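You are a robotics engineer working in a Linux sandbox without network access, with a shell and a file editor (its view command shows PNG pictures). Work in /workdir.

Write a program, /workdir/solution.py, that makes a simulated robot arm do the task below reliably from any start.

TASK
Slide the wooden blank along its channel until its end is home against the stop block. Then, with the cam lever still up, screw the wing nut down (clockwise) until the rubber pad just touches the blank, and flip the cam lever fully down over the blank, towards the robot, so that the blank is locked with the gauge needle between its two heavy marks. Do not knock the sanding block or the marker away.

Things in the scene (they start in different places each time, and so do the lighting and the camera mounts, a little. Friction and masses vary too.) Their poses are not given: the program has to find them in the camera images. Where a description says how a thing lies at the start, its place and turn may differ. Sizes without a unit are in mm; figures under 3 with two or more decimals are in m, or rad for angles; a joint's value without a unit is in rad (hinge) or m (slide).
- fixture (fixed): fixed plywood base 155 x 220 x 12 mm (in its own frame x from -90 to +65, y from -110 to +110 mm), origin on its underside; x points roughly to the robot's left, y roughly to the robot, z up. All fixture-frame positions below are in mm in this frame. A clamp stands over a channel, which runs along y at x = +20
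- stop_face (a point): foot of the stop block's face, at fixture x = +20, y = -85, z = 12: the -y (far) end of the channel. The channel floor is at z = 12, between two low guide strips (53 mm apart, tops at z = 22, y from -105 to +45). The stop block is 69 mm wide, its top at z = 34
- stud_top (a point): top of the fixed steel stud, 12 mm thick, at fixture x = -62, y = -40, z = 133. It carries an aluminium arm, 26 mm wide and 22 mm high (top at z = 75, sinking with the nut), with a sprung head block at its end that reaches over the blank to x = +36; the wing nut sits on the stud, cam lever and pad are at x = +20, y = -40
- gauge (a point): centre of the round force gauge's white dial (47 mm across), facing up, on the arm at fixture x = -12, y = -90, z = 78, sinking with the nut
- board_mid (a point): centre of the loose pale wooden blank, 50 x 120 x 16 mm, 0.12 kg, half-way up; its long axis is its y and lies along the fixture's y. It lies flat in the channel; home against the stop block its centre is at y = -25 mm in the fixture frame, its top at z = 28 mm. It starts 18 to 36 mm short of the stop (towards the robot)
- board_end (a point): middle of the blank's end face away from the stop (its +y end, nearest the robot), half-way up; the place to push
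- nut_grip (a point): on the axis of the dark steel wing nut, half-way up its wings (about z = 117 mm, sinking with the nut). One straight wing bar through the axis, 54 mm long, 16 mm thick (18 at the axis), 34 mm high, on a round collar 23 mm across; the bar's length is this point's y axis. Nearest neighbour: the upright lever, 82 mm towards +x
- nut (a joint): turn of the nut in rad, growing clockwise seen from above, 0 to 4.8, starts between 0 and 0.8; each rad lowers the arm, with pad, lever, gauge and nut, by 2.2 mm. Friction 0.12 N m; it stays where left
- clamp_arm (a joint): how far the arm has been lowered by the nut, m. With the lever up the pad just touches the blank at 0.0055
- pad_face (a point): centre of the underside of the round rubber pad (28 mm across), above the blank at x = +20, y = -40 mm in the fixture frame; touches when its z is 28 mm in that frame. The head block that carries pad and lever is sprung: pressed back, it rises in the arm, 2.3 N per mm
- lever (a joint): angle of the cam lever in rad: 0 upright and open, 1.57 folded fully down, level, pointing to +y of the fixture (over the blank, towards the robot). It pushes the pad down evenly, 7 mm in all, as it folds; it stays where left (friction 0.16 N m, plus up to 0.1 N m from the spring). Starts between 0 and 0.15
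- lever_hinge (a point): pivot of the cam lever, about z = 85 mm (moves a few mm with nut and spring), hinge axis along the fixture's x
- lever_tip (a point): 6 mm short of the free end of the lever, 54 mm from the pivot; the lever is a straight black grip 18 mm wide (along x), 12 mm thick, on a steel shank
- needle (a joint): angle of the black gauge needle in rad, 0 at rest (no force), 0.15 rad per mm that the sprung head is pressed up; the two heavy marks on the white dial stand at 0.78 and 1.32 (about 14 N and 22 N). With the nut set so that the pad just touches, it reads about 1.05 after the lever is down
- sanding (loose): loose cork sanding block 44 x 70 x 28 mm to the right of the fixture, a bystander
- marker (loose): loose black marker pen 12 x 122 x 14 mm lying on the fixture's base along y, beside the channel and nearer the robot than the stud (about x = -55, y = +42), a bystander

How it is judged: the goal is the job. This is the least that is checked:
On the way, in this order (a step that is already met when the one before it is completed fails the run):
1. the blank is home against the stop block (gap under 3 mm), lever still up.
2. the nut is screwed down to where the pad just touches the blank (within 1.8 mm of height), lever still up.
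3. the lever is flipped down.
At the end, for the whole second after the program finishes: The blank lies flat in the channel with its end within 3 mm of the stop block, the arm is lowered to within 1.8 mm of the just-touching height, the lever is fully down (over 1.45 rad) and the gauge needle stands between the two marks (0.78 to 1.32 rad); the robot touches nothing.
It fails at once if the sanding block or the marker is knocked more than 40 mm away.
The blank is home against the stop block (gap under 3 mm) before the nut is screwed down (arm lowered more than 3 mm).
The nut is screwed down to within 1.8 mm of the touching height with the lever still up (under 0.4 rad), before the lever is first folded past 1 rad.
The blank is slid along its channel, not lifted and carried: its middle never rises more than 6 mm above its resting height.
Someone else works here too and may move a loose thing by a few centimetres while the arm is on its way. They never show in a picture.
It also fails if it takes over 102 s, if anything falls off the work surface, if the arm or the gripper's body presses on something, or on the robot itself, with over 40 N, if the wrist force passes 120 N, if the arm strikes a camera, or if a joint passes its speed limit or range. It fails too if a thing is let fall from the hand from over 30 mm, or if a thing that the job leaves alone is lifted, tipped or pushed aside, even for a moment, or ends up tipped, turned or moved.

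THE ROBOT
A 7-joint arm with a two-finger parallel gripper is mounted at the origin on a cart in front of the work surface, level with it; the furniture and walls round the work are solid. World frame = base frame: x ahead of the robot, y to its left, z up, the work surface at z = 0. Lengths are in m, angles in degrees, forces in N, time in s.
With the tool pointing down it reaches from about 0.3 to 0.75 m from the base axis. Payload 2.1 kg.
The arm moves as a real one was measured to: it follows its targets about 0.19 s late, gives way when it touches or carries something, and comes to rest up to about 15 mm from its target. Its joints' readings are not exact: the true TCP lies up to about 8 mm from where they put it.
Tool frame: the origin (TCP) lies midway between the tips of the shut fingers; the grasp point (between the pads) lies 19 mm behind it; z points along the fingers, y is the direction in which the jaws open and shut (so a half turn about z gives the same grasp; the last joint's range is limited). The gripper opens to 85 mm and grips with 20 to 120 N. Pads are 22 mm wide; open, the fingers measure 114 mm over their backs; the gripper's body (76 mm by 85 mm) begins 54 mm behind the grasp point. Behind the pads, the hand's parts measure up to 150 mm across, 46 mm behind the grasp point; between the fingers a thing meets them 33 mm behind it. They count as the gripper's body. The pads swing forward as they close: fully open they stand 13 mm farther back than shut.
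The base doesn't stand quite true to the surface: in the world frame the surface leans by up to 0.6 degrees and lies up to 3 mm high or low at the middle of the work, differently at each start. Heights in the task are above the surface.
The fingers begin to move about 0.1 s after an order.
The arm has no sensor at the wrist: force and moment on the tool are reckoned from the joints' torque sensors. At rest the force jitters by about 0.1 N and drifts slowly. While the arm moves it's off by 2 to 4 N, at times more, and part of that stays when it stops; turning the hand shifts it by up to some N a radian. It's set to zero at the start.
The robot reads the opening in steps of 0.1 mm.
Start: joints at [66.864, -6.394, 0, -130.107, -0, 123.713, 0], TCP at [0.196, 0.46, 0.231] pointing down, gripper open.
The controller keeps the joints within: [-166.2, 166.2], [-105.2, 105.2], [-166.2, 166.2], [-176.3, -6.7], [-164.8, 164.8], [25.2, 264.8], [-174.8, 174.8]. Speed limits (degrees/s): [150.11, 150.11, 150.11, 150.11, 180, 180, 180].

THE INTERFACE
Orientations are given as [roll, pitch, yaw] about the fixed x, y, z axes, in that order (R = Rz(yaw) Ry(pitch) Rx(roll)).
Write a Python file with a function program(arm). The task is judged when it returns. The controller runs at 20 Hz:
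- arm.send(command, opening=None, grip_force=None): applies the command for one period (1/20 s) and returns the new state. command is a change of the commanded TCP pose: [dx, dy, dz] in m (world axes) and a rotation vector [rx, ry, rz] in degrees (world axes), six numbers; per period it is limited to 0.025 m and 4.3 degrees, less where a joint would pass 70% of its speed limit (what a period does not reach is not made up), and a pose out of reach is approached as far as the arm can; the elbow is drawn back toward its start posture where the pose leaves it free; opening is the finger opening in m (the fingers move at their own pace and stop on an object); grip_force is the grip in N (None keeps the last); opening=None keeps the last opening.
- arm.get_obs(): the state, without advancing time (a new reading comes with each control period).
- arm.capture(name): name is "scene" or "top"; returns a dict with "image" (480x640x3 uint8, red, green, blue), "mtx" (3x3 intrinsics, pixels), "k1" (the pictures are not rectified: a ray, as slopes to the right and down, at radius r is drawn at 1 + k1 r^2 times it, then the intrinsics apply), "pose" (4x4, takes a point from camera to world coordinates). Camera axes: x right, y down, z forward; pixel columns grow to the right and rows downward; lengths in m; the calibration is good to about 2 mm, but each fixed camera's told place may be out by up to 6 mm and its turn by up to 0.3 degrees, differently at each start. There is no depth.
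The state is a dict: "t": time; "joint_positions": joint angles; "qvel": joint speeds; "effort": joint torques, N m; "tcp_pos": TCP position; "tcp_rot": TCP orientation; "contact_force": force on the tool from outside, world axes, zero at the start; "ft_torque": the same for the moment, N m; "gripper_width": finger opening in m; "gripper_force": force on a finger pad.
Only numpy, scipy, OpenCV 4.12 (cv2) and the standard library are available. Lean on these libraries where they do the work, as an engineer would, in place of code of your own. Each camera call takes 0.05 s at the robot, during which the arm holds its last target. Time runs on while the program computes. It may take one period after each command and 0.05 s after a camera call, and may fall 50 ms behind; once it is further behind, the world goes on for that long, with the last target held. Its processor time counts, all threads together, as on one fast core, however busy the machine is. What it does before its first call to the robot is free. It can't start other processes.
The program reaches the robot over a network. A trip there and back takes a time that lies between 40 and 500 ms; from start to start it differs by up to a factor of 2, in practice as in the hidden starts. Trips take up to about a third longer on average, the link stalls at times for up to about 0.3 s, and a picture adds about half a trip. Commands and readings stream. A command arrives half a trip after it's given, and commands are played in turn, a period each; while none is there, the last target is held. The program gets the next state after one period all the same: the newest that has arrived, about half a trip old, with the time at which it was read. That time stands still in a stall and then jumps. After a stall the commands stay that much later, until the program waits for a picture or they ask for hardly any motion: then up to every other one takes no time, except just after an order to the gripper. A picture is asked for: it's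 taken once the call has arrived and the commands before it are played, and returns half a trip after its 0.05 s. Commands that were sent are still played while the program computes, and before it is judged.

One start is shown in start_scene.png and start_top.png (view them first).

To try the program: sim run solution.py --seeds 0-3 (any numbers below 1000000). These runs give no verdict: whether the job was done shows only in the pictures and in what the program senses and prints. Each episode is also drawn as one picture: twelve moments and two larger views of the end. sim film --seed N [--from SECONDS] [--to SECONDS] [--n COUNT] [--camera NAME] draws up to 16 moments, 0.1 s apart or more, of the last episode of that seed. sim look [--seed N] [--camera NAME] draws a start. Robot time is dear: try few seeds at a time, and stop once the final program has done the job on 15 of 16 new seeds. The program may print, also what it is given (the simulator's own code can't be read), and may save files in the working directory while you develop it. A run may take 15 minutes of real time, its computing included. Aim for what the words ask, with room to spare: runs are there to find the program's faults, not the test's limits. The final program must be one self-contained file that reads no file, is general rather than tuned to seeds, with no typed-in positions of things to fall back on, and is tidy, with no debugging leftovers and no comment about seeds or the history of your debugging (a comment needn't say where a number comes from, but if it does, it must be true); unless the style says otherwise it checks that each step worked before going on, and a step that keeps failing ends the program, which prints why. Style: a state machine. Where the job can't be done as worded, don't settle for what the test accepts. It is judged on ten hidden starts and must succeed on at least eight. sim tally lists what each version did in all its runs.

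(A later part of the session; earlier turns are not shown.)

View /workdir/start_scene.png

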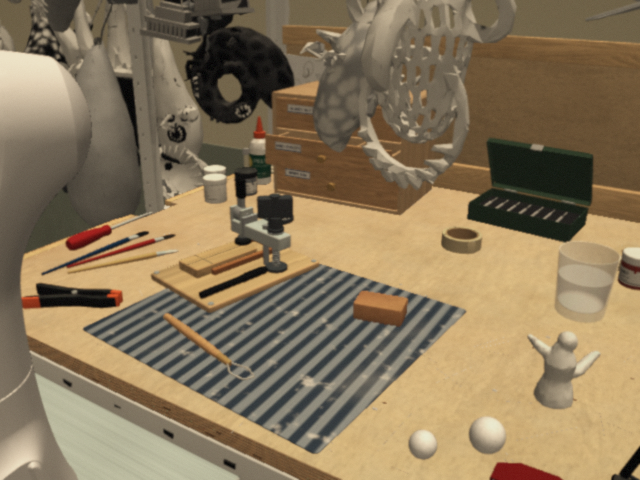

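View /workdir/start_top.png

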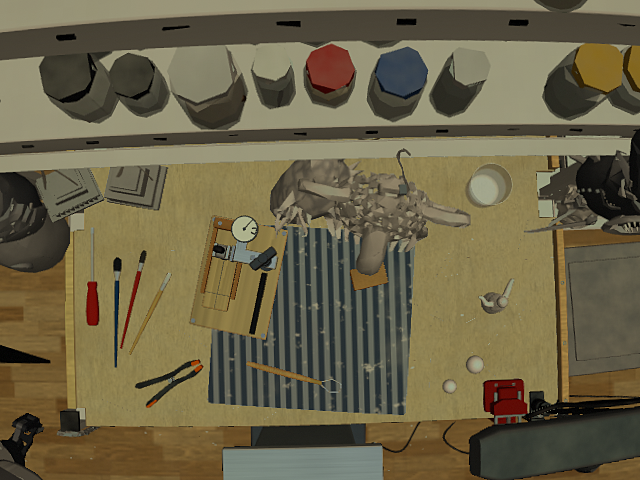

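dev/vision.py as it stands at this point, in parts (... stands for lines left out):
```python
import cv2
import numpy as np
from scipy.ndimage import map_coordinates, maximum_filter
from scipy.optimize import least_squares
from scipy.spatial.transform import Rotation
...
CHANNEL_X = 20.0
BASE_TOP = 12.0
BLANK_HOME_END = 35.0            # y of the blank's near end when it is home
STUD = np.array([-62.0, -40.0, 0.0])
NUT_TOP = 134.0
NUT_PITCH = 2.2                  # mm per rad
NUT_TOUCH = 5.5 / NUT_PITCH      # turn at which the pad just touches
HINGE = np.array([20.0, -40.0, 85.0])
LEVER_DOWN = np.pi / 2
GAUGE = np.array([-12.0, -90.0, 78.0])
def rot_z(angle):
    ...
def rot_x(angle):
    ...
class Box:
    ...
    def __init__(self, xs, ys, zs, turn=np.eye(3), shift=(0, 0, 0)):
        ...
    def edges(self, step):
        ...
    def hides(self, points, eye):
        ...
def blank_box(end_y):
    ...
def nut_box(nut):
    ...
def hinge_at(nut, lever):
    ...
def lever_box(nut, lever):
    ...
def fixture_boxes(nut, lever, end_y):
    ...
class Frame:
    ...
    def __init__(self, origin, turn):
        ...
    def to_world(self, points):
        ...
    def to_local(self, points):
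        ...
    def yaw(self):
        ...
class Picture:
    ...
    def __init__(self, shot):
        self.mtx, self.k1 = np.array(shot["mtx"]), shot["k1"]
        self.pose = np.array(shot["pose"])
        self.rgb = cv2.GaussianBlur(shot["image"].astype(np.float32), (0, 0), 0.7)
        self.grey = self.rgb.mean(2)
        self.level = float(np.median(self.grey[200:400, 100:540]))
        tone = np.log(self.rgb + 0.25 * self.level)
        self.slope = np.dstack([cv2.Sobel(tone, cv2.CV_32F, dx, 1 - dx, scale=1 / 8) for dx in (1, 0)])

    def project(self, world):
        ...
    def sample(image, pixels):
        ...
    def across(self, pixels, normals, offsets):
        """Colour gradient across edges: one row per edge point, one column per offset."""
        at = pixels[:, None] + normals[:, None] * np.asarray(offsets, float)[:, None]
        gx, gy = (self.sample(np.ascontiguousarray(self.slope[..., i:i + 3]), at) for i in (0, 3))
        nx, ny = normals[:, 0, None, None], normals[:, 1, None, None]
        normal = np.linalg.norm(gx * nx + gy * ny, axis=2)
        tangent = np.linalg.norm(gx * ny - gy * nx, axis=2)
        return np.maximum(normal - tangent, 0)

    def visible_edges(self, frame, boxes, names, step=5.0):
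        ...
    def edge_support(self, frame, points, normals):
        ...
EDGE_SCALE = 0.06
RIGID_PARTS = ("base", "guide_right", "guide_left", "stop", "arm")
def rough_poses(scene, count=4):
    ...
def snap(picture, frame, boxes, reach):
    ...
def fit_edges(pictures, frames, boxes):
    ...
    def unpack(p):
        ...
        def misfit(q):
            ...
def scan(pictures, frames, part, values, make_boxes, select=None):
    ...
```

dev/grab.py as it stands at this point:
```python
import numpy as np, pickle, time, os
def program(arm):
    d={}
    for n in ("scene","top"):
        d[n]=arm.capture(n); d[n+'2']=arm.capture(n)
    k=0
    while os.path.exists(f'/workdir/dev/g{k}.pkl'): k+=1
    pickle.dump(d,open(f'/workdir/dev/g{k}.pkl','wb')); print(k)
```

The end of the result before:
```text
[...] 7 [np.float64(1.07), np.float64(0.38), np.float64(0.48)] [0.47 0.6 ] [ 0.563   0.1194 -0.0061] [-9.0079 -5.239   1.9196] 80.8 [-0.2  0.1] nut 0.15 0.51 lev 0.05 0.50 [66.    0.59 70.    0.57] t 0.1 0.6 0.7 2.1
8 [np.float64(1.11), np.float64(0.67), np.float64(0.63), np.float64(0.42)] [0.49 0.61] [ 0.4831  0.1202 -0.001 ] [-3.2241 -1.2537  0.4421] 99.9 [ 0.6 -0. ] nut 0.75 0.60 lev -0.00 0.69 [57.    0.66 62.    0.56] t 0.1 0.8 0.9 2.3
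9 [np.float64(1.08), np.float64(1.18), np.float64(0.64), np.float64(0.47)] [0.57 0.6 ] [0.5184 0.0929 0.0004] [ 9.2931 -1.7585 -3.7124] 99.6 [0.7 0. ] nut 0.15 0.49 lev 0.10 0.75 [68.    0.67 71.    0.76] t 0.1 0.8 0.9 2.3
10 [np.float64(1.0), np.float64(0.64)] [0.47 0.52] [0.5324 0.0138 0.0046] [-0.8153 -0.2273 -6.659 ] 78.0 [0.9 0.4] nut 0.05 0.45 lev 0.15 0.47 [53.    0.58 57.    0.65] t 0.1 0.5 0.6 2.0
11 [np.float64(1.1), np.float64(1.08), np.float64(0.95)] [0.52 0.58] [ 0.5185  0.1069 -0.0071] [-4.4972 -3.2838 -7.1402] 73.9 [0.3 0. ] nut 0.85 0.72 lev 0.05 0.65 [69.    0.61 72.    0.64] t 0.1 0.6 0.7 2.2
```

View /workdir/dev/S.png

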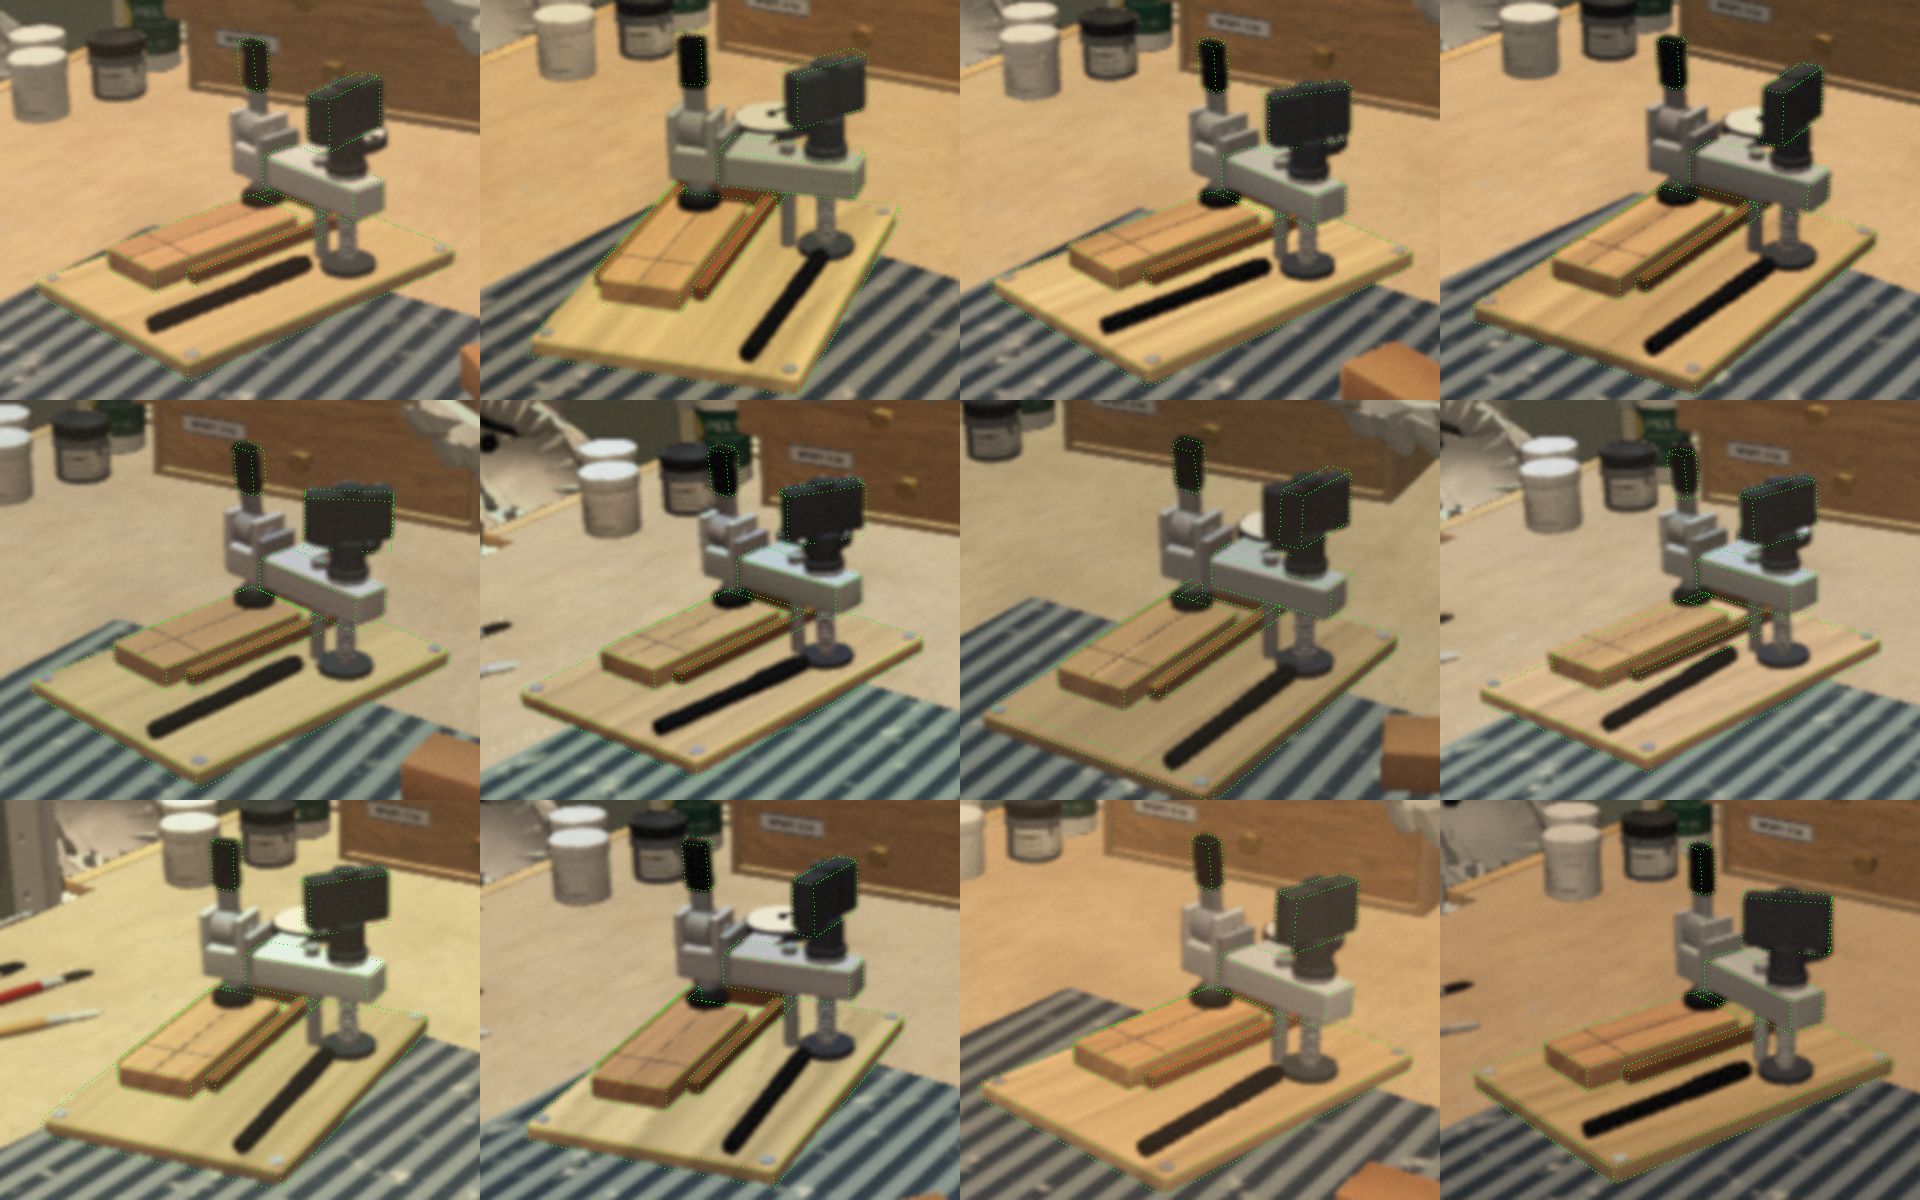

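```bash
cd /workdir; cat > dev/e1.py <<'E'
import numpy as np, pickle
from scipy.spatial.transform import Rotation as Ro
np.set_printoptions(precision=4,suppress=True,linewidth=160)
def program(arm):
    o=arm.get_obs(); pos=o['tcp_pos'].copy(); yaw=o['tcp_rot'][2]; log=[]; shots=[]
    S={'o':o}
    def step(d,dy=0,op=None):
        nonlocal pos,yaw
        S['o']=o=arm.send(list(d)+[0,0,dy],op); pos=pos+d; yaw+=dy
        log.append(np.r_[o['t'],pos,yaw,o['tcp_pos'],o['tcp_rot'],o['contact_force'],o['ft_torque'],o['gripper_width'],o['joint_positions'],o['effort']])
    def move(p,y,T,op=None,guard=None):
        n=int(T*20); s=np.linspace(0,1,n+1); s=s*s*(3-2*s); d=np.array(p)-pos; dy=y-yaw
        for a in np.diff(s):
            step(d*a,dy*a,op)
            if guard and np.linalg.norm(S['o']['contact_force'])>guard: print('guard',S['o']['tcp_pos'],S['o']['contact_force']); return False
        return True
    def wait(T):
        for _ in range(int(T*20)): step(np.zeros(3))
        o=S['o']; print(round(o['t'],2),'err',(o['tcp_pos']-pos)*1000,o['tcp_rot'],yaw,'F',o['contact_force'],o['ft_torque'],o['joint_positions'].round(1))
    def cap(): shots.append((S['o'],arm.capture('scene'),arm.capture('top')))
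    move([0.38,0.12,0.2],-17,3,0.0); wait(1.5); cap()
    move([0.40,0.12,0.08],-17,1.5); wait(1.5); cap()
    for d in ([.003,0,0],[.003,0,0],[-.003,0,0],[-.003,0,0],[0,.003,0],[0,.003,0],[0,-.003,0],[0,-.003,0],[0,0,.003],[0,0,-.003]):
        move(pos+d,yaw,.2); wait(.9)
    move(pos,73,1.8); wait(1);cap()
    move([0.42,0.03,0.17],-17,2,0.05); wait(1); cap()
    ok=move([0.585,-0.013,0.17],-17,8,guard=12); wait(1); cap()
    if ok: move(pos,-150,4,guard=12); wait(1); cap()
    pickle.dump((np.array(log),shots),open('/workdir/dev/e1.pkl','wb'))
E
sim run dev/e1.py --seeds 0; ls pics
```

```text
seed 0: ran (39.98 s)
  peaks (forces smoothed over 0.04 s; joint_speed as a share of its limit): {'wrist_N': 0.71, 'joint_speed': 0.41}
  printed:
    4.43 err [ 1.0649 -3.4567  3.7861] [179.0911   0.171  -16.2813] -16.999999999999986 F [ 5.7856 -6.8959 -1.6739] [-1.2059 -1.005  -0.4037] [  24.9  -21.7   -7.5 -149.6   -4.3  127.3   36.9]
    7.91 err [-1.5448 -3.0229  0.6426] [179.0429   0.1281 -17.1866] -16.999999999999986 F [ 5.231  -6.7783 -0.4503] [-1.0707 -0.9408 -0.3684] [  20.1   -2.9   -3.5 -152.8   -1.8  149.2   35.3]
    9.45 err [-2.0415 -3.1133  2.0551] [179.1798  -0.0583 -17.183 ] -16.999999999999986 F [ 4.7427 -7.0564 -0.7952] [-1.1522 -0.8217 -0.3604] [  19.1   -2.9   -2.7 -152.5   -1.7  149.2   35.1]
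    10.57 err [-1.9425 -3.1557  1.8962] [179.202   -0.107  -17.1856] -16.999999999999986 F [ 4.4515 -8.0107  0.2693] [-1.2511 -0.8226 -0.3749] [  18.5   -2.5   -2.2 -152.1   -1.6  149.2   34.9]
    11.67 err [ 0.8525 -2.4521  1.8977] [179.2047  -0.1076 -17.1184] -16.999999999999986 F [ 4.3598 -8.3363 -0.3768] [-1.3322 -0.7887 -0.38  ] [  18.1   -2.5   -1.7 -152.1   -1.6  149.2   34.9]
    12.77 err [ 3.6133 -1.6647  1.8851] [179.2087  -0.102  -17.0367] -16.999999999999986 F [ 4.9974 -8.2235 -0.6583] [-1.3336 -0.8696 -0.3986] [  17.9   -2.5   -1.4 -152.1   -1.5  149.2   34.9]
    13.87 err [ 2.9069 -2.2902  1.8783] [179.2394  -0.0819 -16.7963] -16.999999999999986 F [ 4.5447 -8.9646 -0.5053] [-1.4784 -0.8025 -0.4031] [  17.9   -2.5   -1.  -152.1   -1.4  149.2   34.9]
    14.95 err [ 2.261  -3.047   1.9113] [179.2692  -0.0675 -16.565 ] -16.999999999999986 F [ 4.6118 -9.4708 -0.666 ] [-1.5706 -0.8319 -0.4189] [  17.9   -2.5   -0.7 -152.1   -1.3  149.2   34.9]
    16.06 err [ 2.6389 -1.2734  1.9084] [179.2714  -0.0683 -16.7441] -16.999999999999986 F [ 4.7852 -9.3309 -1.1096] [-1.5555 -0.7963 -0.408 ] [  17.7   -2.5   -0.7 -152.1   -1.3  149.2   34.9]
    17.16 err [ 3.2653 -0.4421  1.8951] [179.2695  -0.0657 -17.0496] -16.999999999999986 F [ 4.8681 -8.1718 -1.4355] [-1.3766 -0.8421 -0.4041] [  17.4   -2.5   -0.7 -152.1   -1.3  149.2   34.9]
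    18.27 err [ 3.333  -0.5512 -1.0763] [179.2712  -0.0685 -17.0665] -16.999999999999986 F [ 4.8922 -7.904  -1.7574] [-1.3743 -0.8371 -0.3941] [  17.4   -2.5   -0.7 -152.1   -1.3  149.2   34.9]
    19.36 err [ 3.3649 -0.7044  1.9044] [179.2689  -0.0677 -17.0847] -16.999999999999986 F [ 4.7129 -8.2109 -1.9498] [-1.4013 -0.85   -0.4033] [  17.3   -2.5   -0.7 -152.1   -1.3  149.2   34.9]
    22.15 err [ 3.8787 -2.4743  1.8998] [179.9559   0.6966  72.6227] 73.0 F [-2.0974  3.0821 -0.5249] [ 0.4938  0.3049 -0.0792] [  18.    -2.5   -1.6 -152.1   -1.3  149.2  -55.1]
    25.8 err [ 6.7537 -2.8021 -4.9106] [179.7511  -0.9373 -15.8025] -16.999999999999993 F [ 5.431  -7.6969 -1.8647] [-1.3145 -0.9236 -0.4523] [   4.6  -13.4   -0.7 -148.7   -1.   136.2   20.4]
    35.27 err [ 2.0723 -2.2295  0.269 ] [179.402   -1.4698 -17.3074] -16.999999999999993 F [ 5.133  -7.9883  0.6267] [-1.2767 -0.9137 -0.4479] [  -0.2   11.3   -1.  -117.7   -1.   130.3   16.8]
    guard [ 0.5868 -0.0174  0.1702] [  4.8854 -10.9483   0.6181]
    38.16 err [ 1.6297 -4.0259  0.094 ] [-179.522    -1.2726  -53.3286] -54.47275 F [  4.4704 -14.6948   0.2124] [-2.4166 -0.78   -0.7816] [   0.6   11.4   -2.  -117.7   -0.4  130.2   52.1]
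seed 0 drawn, picture: /workdir/pics/film_15_0.png
1 run
film_15_0.png
look_1.png
look_2.png
look_3.png
```

View /workdir/pics/film_15_0.png

```bash
cd /workdir; cat > dev/p1.py <<'E'
import pickle,cv2,numpy as np
log,shots=pickle.load(open('dev/e1.pkl','rb'))
cv2.imwrite('dev/a.png',np.vstack([np.hstack([shots[i][j]['image'] for i in (1,2,4)]) for j in (1,2)])[...,::-1])
E
python3 dev/p1.py; python3 -c "import matplotlib"
cat > dev/plot.py <<'E'
import cv2,numpy as np
def plot(t,panels,fn,W=1800,H=220):
    out=[]
    for name,Y in panels:
        Y=np.asarray(Y).reshape(len(t),-1);im=np.full((H,W,3),255,np.uint8);lo,hi=Y.min(),Y.max()+1e-9
        X=60+(t-t[0])/(t[-1]-t[0])*(W-70)
        for s in range(int(t[0])+1,int(t[-1])+1):
            x=int(np.interp(s,t,X));cv2.line(im,(x,0),(x,H),(225,)*3);cv2.putText(im,str(s),(x,H-2),0,.35,(0,0,0))
        for v in np.linspace(lo,hi,5):
            y=int(H-15-(v-lo)/(hi-lo)*(H-30));cv2.line(im,(50,y),(W,y),(225,)*3);cv2.putText(im,'%.1f'%v,(0,y),0,.4,(0,0,0))
        for y,c in zip(Y.T,[(0,0,255),(0,160,0),(255,0,0),(0,0,0),(200,0,200),(0,200,200)]):
            cv2.polylines(im,[np.c_[X,H-15-(y-lo)/(hi-lo)*(H-30)].astype(np.int32)],False,c,1,cv2.LINE_AA)
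        cv2.putText(im,name,(70,12),0,.5,(0,0,0));out.append(im)
    cv2.imwrite(fn,np.vstack(out))
E
python3 -c "
import sys;sys.path.insert(0,'dev')
from plot import *;import pickle
L,_=pickle.load(open('dev/e1.pkl','rb'))
plot(L[:,0],[('err',np.clip((L[:,5:8]-L[:,1:4])*1000,-15,15)),('yaw',L[:,[4,10]]),('F',L[:,11:14]),('M',L[:,14:17]),('w',L[:,17]*1000),('tau567',L[:,29:32])],'dev/b.png')"
```

View /workdir/dev/a.png

View /workdir/dev/b.png

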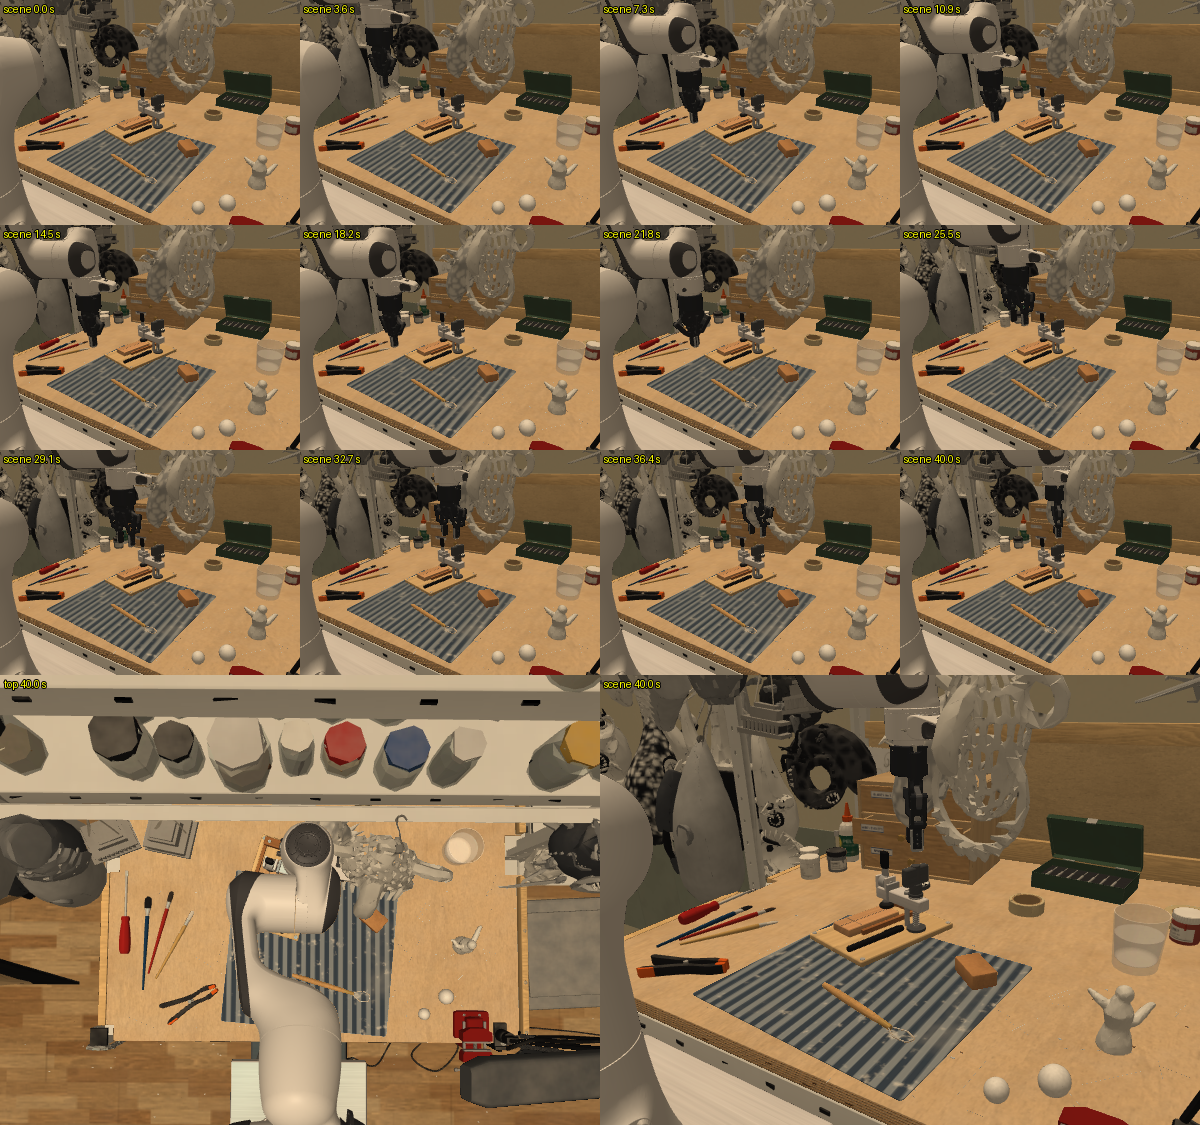

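```text
Traceback (most recent call last):
  File "<string>", line 1, in <module>
    import matplotlib
ModuleNotFoundError: No module named 'matplotlib'
```

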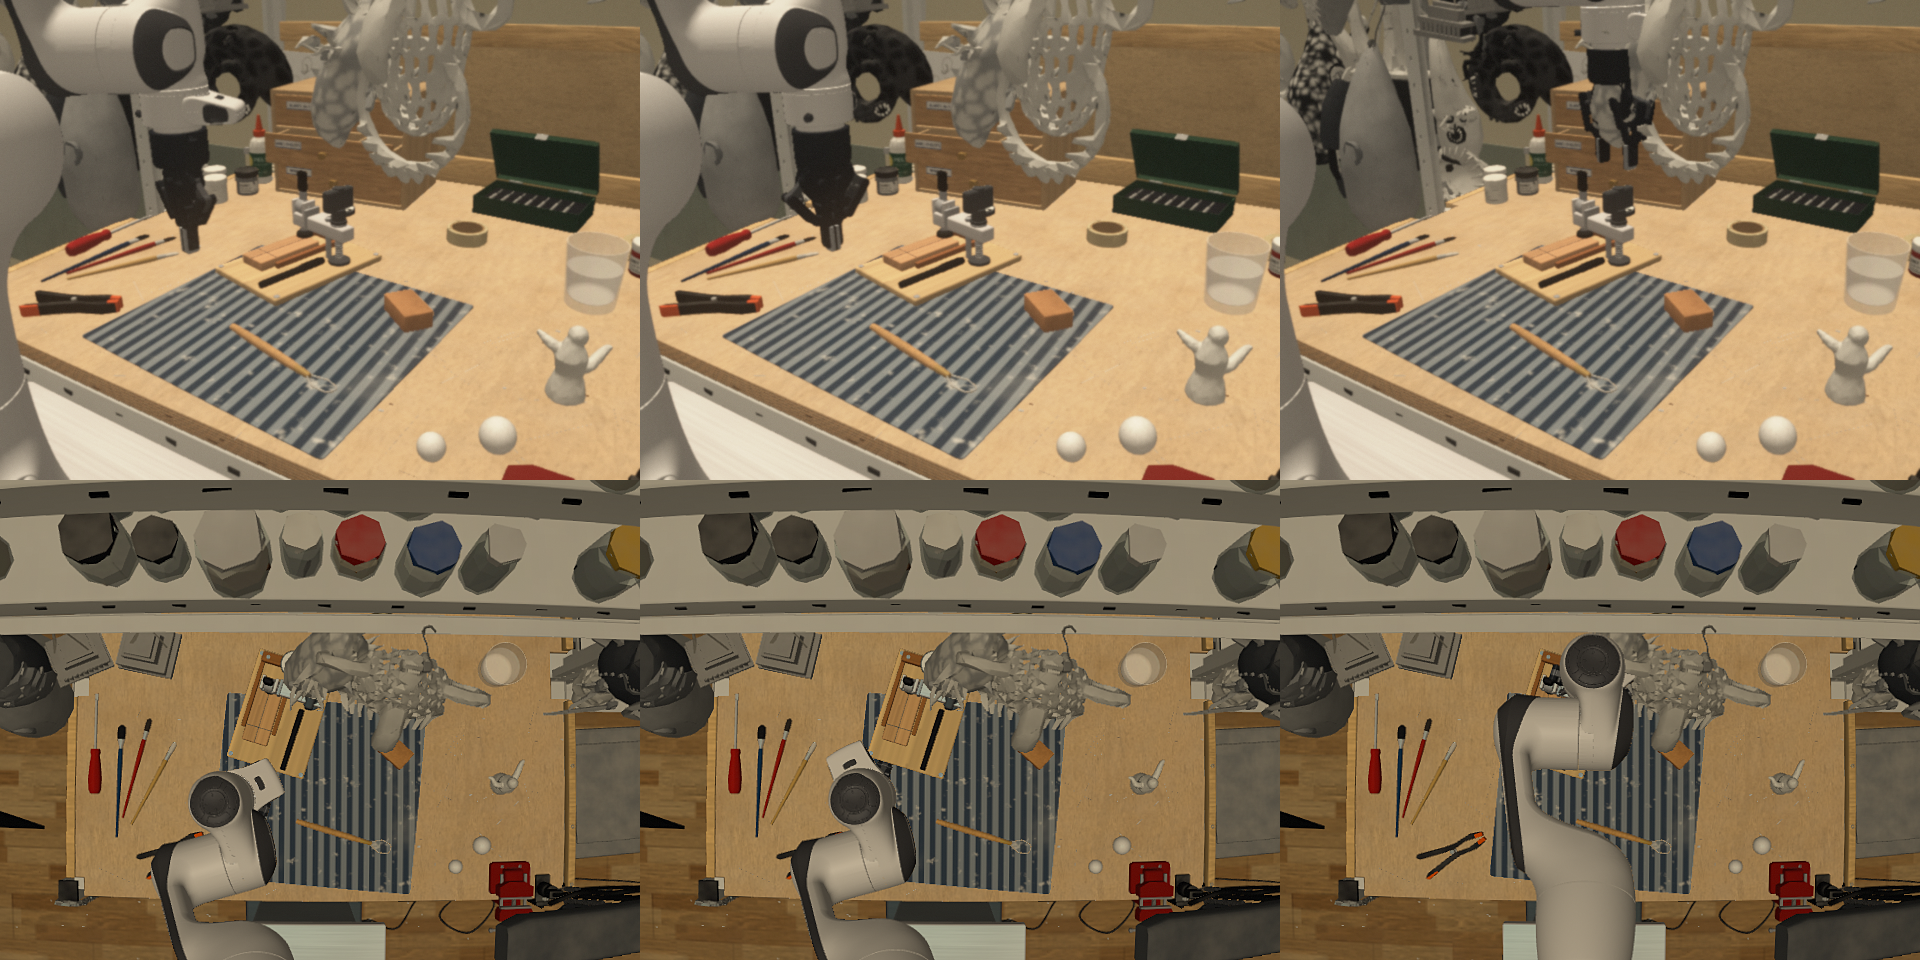

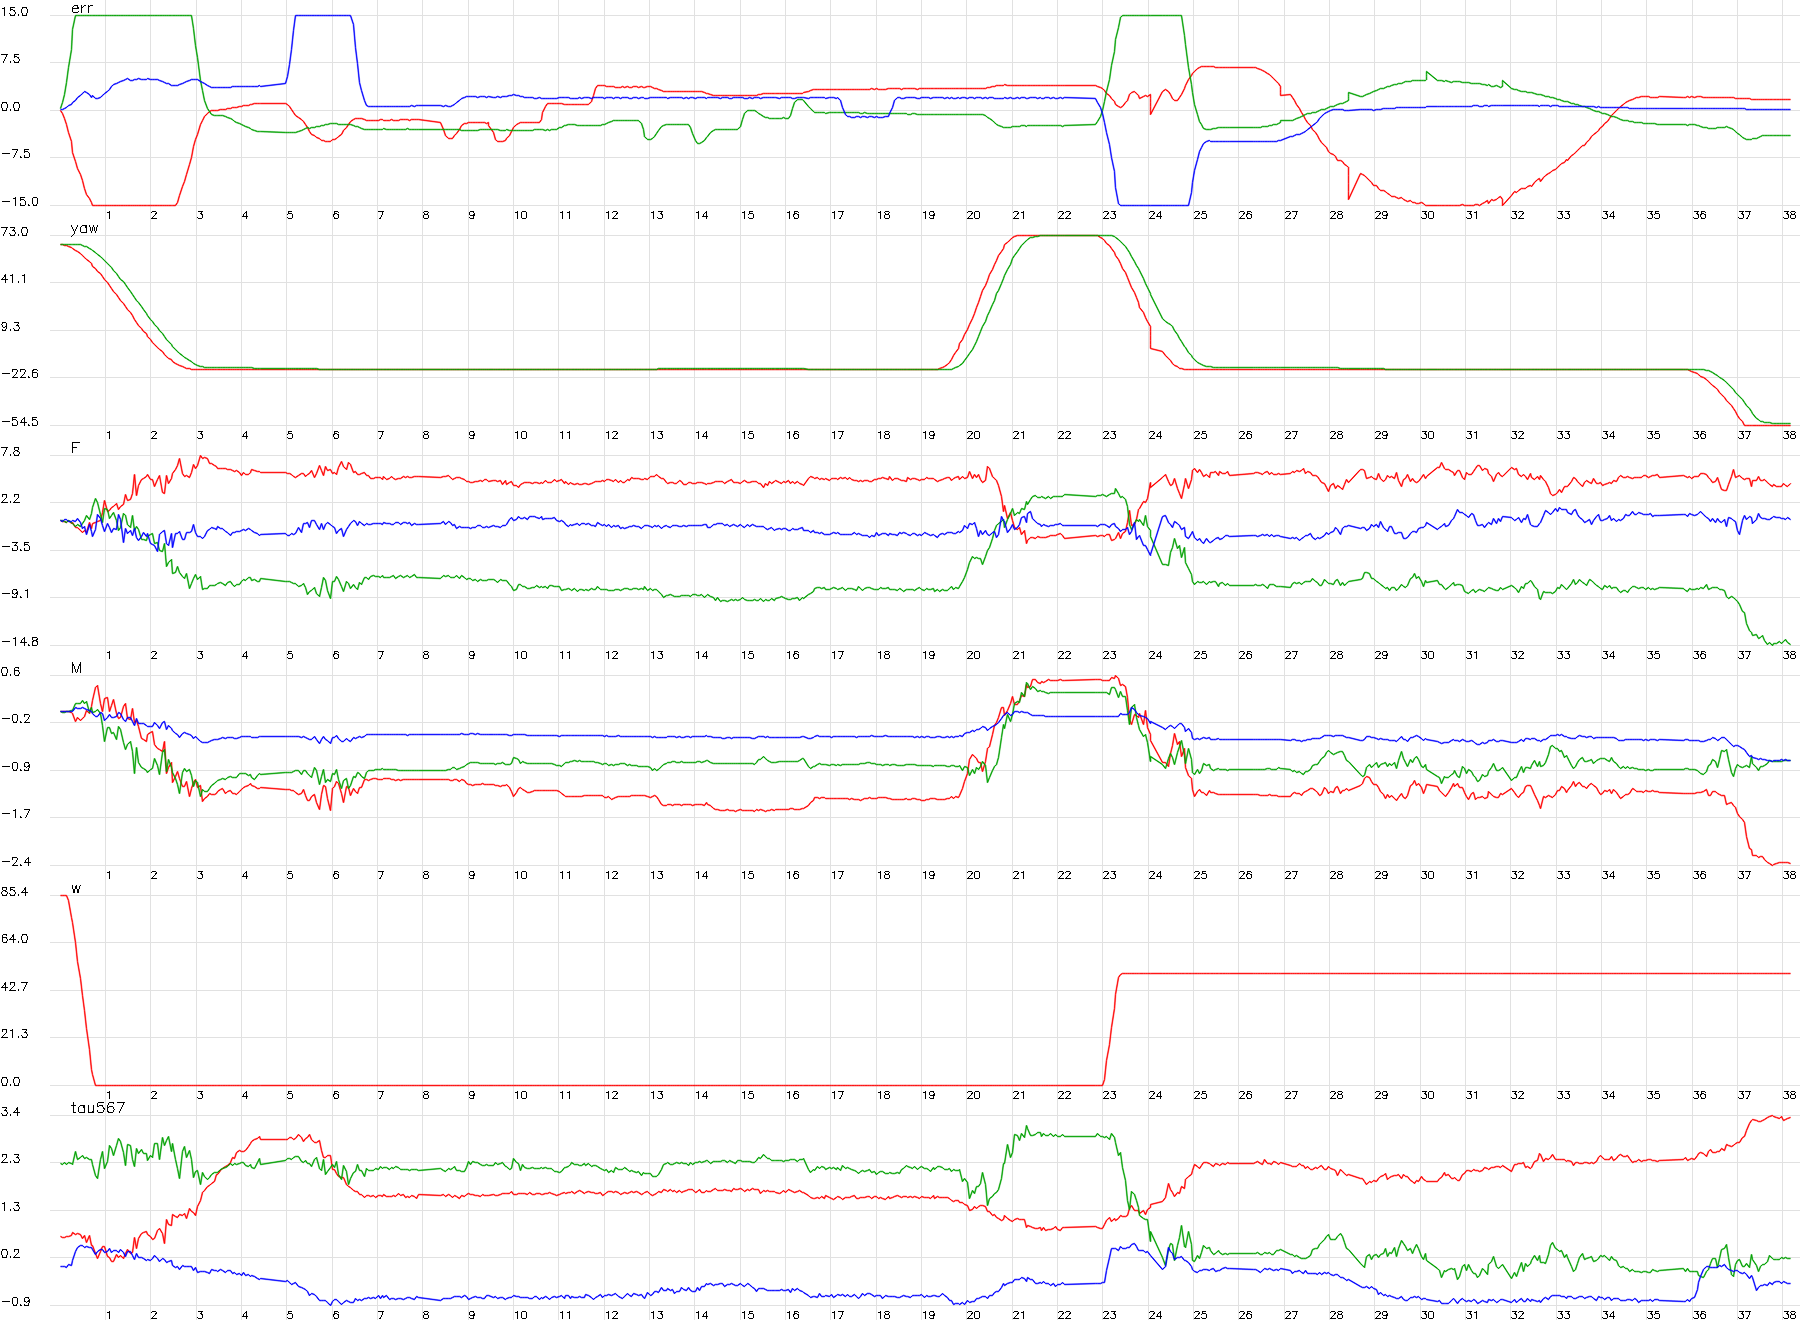

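```bash
cd /workdir; python3 - <<'E'
s=open('dev/vision.py').read()
s=s.replace('''        tone = np.log(self.rgb + 0.25 * self.level)
        self.slope = np.dstack([cv2.Sobel(tone, cv2.CV_32F, dx, 1 - dx, scale=1 / 8) for dx in (1, 0)])
''','''        light = cv2.GaussianBlur(self.grey, (0, 0), 4)[..., None] + 0.25 * self.level
        self.slope = [cv2.Sobel(self.rgb, cv2.CV_32F, dx, 1 - dx, scale=1 / 8) / light for dx in (1, 0)]
''')
s=s.replace("(self.sample(np.ascontiguousarray(self.slope[..., i:i + 3]), at) for i in (0, 3))","(self.sample(slope, at) for slope in self.slope)")
open('dev/vision.py','w').write(s)
E
cat > dev/tv2.py <<'E'
import sys,pickle,time,glob
sys.path.insert(0,'dev')
from vision import *
np.set_printoptions(precision=4,suppress=True,linewidth=150)
from collections import defaultdict
R=defaultdict(list)
for k in range(12):
    d=pickle.load(open(f'dev/g{k}.pkl','rb'))
    P=[Picture(d['scene']),Picture(d['top'])]
    c=rough_poses(P[0])
    B=fixture_boxes(.4,.07,62)
    res=[]
    for f in c:
        s0,f0=snap(P[0],f,B,8);s0,f0=snap(P[0],f0,B,4); s1,f1=snap(P[1],f0,B,12); res.append((s0+s1,s0,s1,f0,f1))
        if k in(6,10): print(f.origin,np.degrees(f.yaw),s0,f0.origin,np.degrees(f0.yaw),s1,f1.origin,np.degrees(f1.yaw))
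    r=max(res,key=lambda r:r[0])
    F=fit_edges(P,r[3:],B)
    print(k,c[0].origin-F[0].origin,np.degrees([c[0].yaw,F[0].yaw]),F[0].origin,F[1].origin)
    off=np.arange(-2.5,2.51,.125)
    for ci,(p,f) in enumerate(zip(P,F)):
        for n in RIGID_PARTS:
            pts,nr=p.visible_edges(f,B,(n,),4)
            px=p.project(f.to_world(pts)); S=p.across(px,nr,off)
            out=np.sign(((px-p.project(f.to_world(B[n].centre)))*nr).sum(1))
            key=np.round((pts-B[n].centre)/B[n].half,3); key=np.where(abs(key)==1,key,0).astype(int)
            for q,s,o in zip(key,S,out): R[ci,n,tuple(q.tolist())].append((off[s.argmax()]*o,s.max()))
for k in sorted(R):
    a=np.array(R[k])
    if len(a)>40: print(k,len(a),np.percentile(a[:,0],[25,50,75]),np.median(a[:,1]).round(3))
E
OMP_NUM_THREADS=1 python3 dev/tv2.py
```

```text
0 [ 0.0126  0.0045 -0.0048] [69.     72.9451] [0.5634 0.0565 0.0048] [ 0.5679  0.0596 -0.0038]
1 [ 0.0165  0.0042 -0.003 ] [108.     105.3685] [0.4995 0.0538 0.003 ] [ 0.499   0.0664 -0.0084]
2 [0.0077 0.0011 0.0009] [72.     75.7358] [ 0.5323  0.0659 -0.0009] [ 0.5423  0.0639 -0.0086]
3 [ 0.01   -0.0009  0.0064] [96.     92.9286] [ 0.515   0.0649 -0.0064] [ 0.5132  0.055  -0.0073]
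4 [0.0159 0.0011 0.0018] [78.     75.2852] [ 0.5751  0.0479 -0.0018] [ 0.5692  0.047  -0.0049]
5 [ 0.0152 -0.0007  0.0022] [87.     82.7429] [ 0.5608  0.1397 -0.0022] [ 0.5604  0.1356 -0.0026]
[0.579 0.016 0.   ] 87.0 0.5417367221515068 [0.5581 0.0129 0.    ] 85.49999999999999 0.4365787928020187 [ 0.5445 -0.0014  0.    ] 85.49999999999999
[ 0.576 -0.014  0.   ] 119.99999999999999 0.18855176331702136 [ 0.5983 -0.0142  0.    ] 109.49999999999999 0.20781512510518357 [0.5999 0.0018 0.    ] 103.49999999999999
6 [ 0.028   0.0062 -0.0046] [87.     86.0214] [0.551  0.0098 0.0046] [ 0.5454 -0.0001 -0.0022]
7 [ 0.0227  0.0068 -0.001 ] [81.     80.8256] [0.5533 0.1142 0.001 ] [ 0.5543  0.1145 -0.0055]
8 [0.018  0.0039 0.0011] [102.      99.9504] [ 0.483   0.1201 -0.0011] [ 0.4799  0.119  -0.0014]
9 [ 0.0283  0.0109 -0.0011] [102.     99.565] [0.5177 0.0921 0.0011] [ 0.528   0.0913 -0.0053]
[0.543 0.016 0.   ] 75.0 0.47160117523912737 [0.5422 0.0173 0.    ] 76.5 0.5187010305148652 [0.5321 0.0136 0.    ] 78.0
[0.546 0.004 0.   ] 99.0 0.37165442034498597 [0.5392 0.0144 0.    ] 87.0 0.45003714108220383 [0.5311 0.0107 0.    ] 81.0
10 [ 0.0112  0.0028 -0.0049] [75.     77.9968] [0.5318 0.0132 0.0049] [ 0.5316  0.0135 -0.0026]
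11 [-0.0082 -0.0094  0.0071] [69.     73.9176] [ 0.5182  0.1064 -0.0071] [ 0.5143  0.1041 -0.0189]
Traceback (most recent call last):
  File "/workdir/dev/tv2.py", line 23, in <module>
    px=p.project(f.to_world(pts)); S=p.across(px,nr,off)
                                     ~~~~~~~~^^^^^^^^^^^
  File "/workdir/dev/vision.py", line 140, in across
    gx, gy = (self.sample(slope, at) for slope in self.slope)
    ^^^^^^
  File "/workdir/dev/vision.py", line 140, in <genexpr>
    gx, gy = (self.sample(slope, at) for slope in self.slope)
              ~~~~~~~~~~~^^^^^^^^^^^
  File "/workdir/dev/vision.py", line 135, in sample
    return cv2.remap(image, pixels.astype(np.float32), None, cv2.INTER_LINEAR)
           ~~~~~~~~~^^^^^^^^^^^^^^^^^^^^^^^^^^^^^^^^^^^^^^^^^^^^^^^^^^^^^^^^^^
cv2.error: OpenCV(4.12.0) /io/opencv/modules/imgproc/src/imgwarp.cpp:1703: error: (-215:Assertion failed) !_map1.empty() in function 'remap'
```

```bash
cd /workdir; sed -i 's/            px=p.project(f.to_world(pts)); S/            if not len(pts): continue\n&/; s/^    print(k,c\[0\].*//; s/if k in(6,10)/if 0/' dev/tv2.py; OMP_NUM_THREADS=1 python3 dev/tv2.py;  OMP_NUM_THREADS=1 python3 dev/tv.py >/dev/null
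```

View /workdir/dev/T.png

```text
(0, 'arm', (-1, -1, 0)) 60 [0.25  0.625 0.875] 0.191
(0, 'arm', (-1, 0, -1)) 72 [-1.25   -0.9375 -0.375 ] 0.224
(0, 'arm', (-1, 0, 1)) 72 [0.25 0.5  0.75] 0.232
(0, 'arm', (-1, 1, 0)) 60 [0.125 1.5   2.5  ] 0.021
(0, 'arm', (0, -1, 1)) 146 [0.375 2.5   2.5  ] 0.092
(0, 'arm', (0, 1, -1)) 252 [-2.2812 -0.8125  0.625 ] 0.152
(0, 'arm', (0, 1, 1)) 252 [-0.625 -0.125  0.375] 0.268
(0, 'arm', (1, 0, 1)) 72 [-1.375  -0.6875 -0.25  ] 0.298
(0, 'arm', (1, 1, 0)) 60 [-2.5    -2.25    0.6562] 0.062
(0, 'base', (-1, 0, -1)) 660 [-0.875  -0.125   1.5312] 0.189
(0, 'base', (-1, 0, 1)) 660 [0.    0.125 0.375] 0.249
(0, 'base', (0, -1, 1)) 173 [-0.875 -0.125  0.5  ] 0.018
(0, 'base', (0, 1, -1)) 456 [-2.5   -1.75  -1.125] 0.09
(0, 'base', (0, 1, 1)) 456 [0.   0.25 0.5 ] 0.22
(0, 'base', (1, 0, 1)) 277 [-0.875 -0.25   0.25 ] 0.152
(0, 'guide_left', (1, 0, 1)) 259 [-0.6875  0.      0.25  ] 0.133
(0, 'guide_right', (-1, 0, -1)) 359 [-1.   -0.75 -0.5 ] 0.393
(0, 'guide_right', (-1, 0, 1)) 358 [-0.9688 -0.125   0.125 ] 0.214
(0, 'guide_right', (1, 0, 1)) 367 [-1.9375  2.5     2.5   ] 0.209
(0, 'stop', (0, 1, -1)) 69 [-2.125 -1.25  -0.875] 0.302
(1, 'arm', (-1, 0, -1)) 60 [-0.5312  0.      0.75  ] 0.179
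(1, 'arm', (-1, 0, 1)) 72 [-0.125  0.25   1.5  ] 0.177
(1, 'arm', (0, -1, 1)) 198 [-1.125  -0.5     0.7188] 0.07
(1, 'arm', (0, 1, -1)) 195 [-2.    -1.625 -1.125] 0.306
(1, 'arm', (0, 1, 1)) 199 [-1.125 -0.75  -0.25 ] 0.314
(1, 'arm', (1, 0, 1)) 72 [-0.8438  1.      1.7812] 0.253
(1, 'base', (-1, 0, -1)) 550 [-0.5   -0.125  0.375] 0.237
(1, 'base', (-1, 0, 1)) 660 [-0.625 -0.125  0.375] 0.232
(1, 'base', (0, -1, 1)) 320 [-1.    -0.     1.375] 0.083
(1, 'base', (0, 1, -1)) 380 [-0.375  0.     0.25 ] 0.22
(1, 'base', (0, 1, 1)) 456 [-0.375 -0.125  0.25 ] 0.216
(1, 'base', (1, 0, 1)) 660 [-0.625  0.125  0.75 ] 0.13
(1, 'guide_left', (-1, 0, -1)) 306 [0.    0.25  0.625] 0.268
(1, 'guide_left', (-1, 0, 1)) 384 [0.375 0.625 1.   ] 0.274
(1, 'guide_left', (1, 0, 1)) 384 [0.125 0.375 0.5  ] 0.266
(1, 'guide_right', (-1, 0, -1)) 273 [-0.25   0.125  0.375] 0.251
(1, 'guide_right', (-1, 0, 1)) 266 [0.    0.375 0.625] 0.257
(1, 'guide_right', (1, 0, -1)) 46 [0.7812 1.375  1.8438] 0.117
(1, 'guide_right', (1, 0, 1)) 266 [1.0312 1.75   2.125 ] 0.171
(1, 'stop', (0, -1, 1)) 123 [-0.125  0.375  1.   ] 0.191
(1, 'stop', (0, 1, -1)) 96 [-0.5  -0.25  0.  ] 0.444
(1, 'stop', (0, 1, 1)) 123 [-0.875  1.     1.25 ] 0.353
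(1, 'stop', (1, 0, 1)) 60 [-0.125  0.125  0.25 ] 0.252
```

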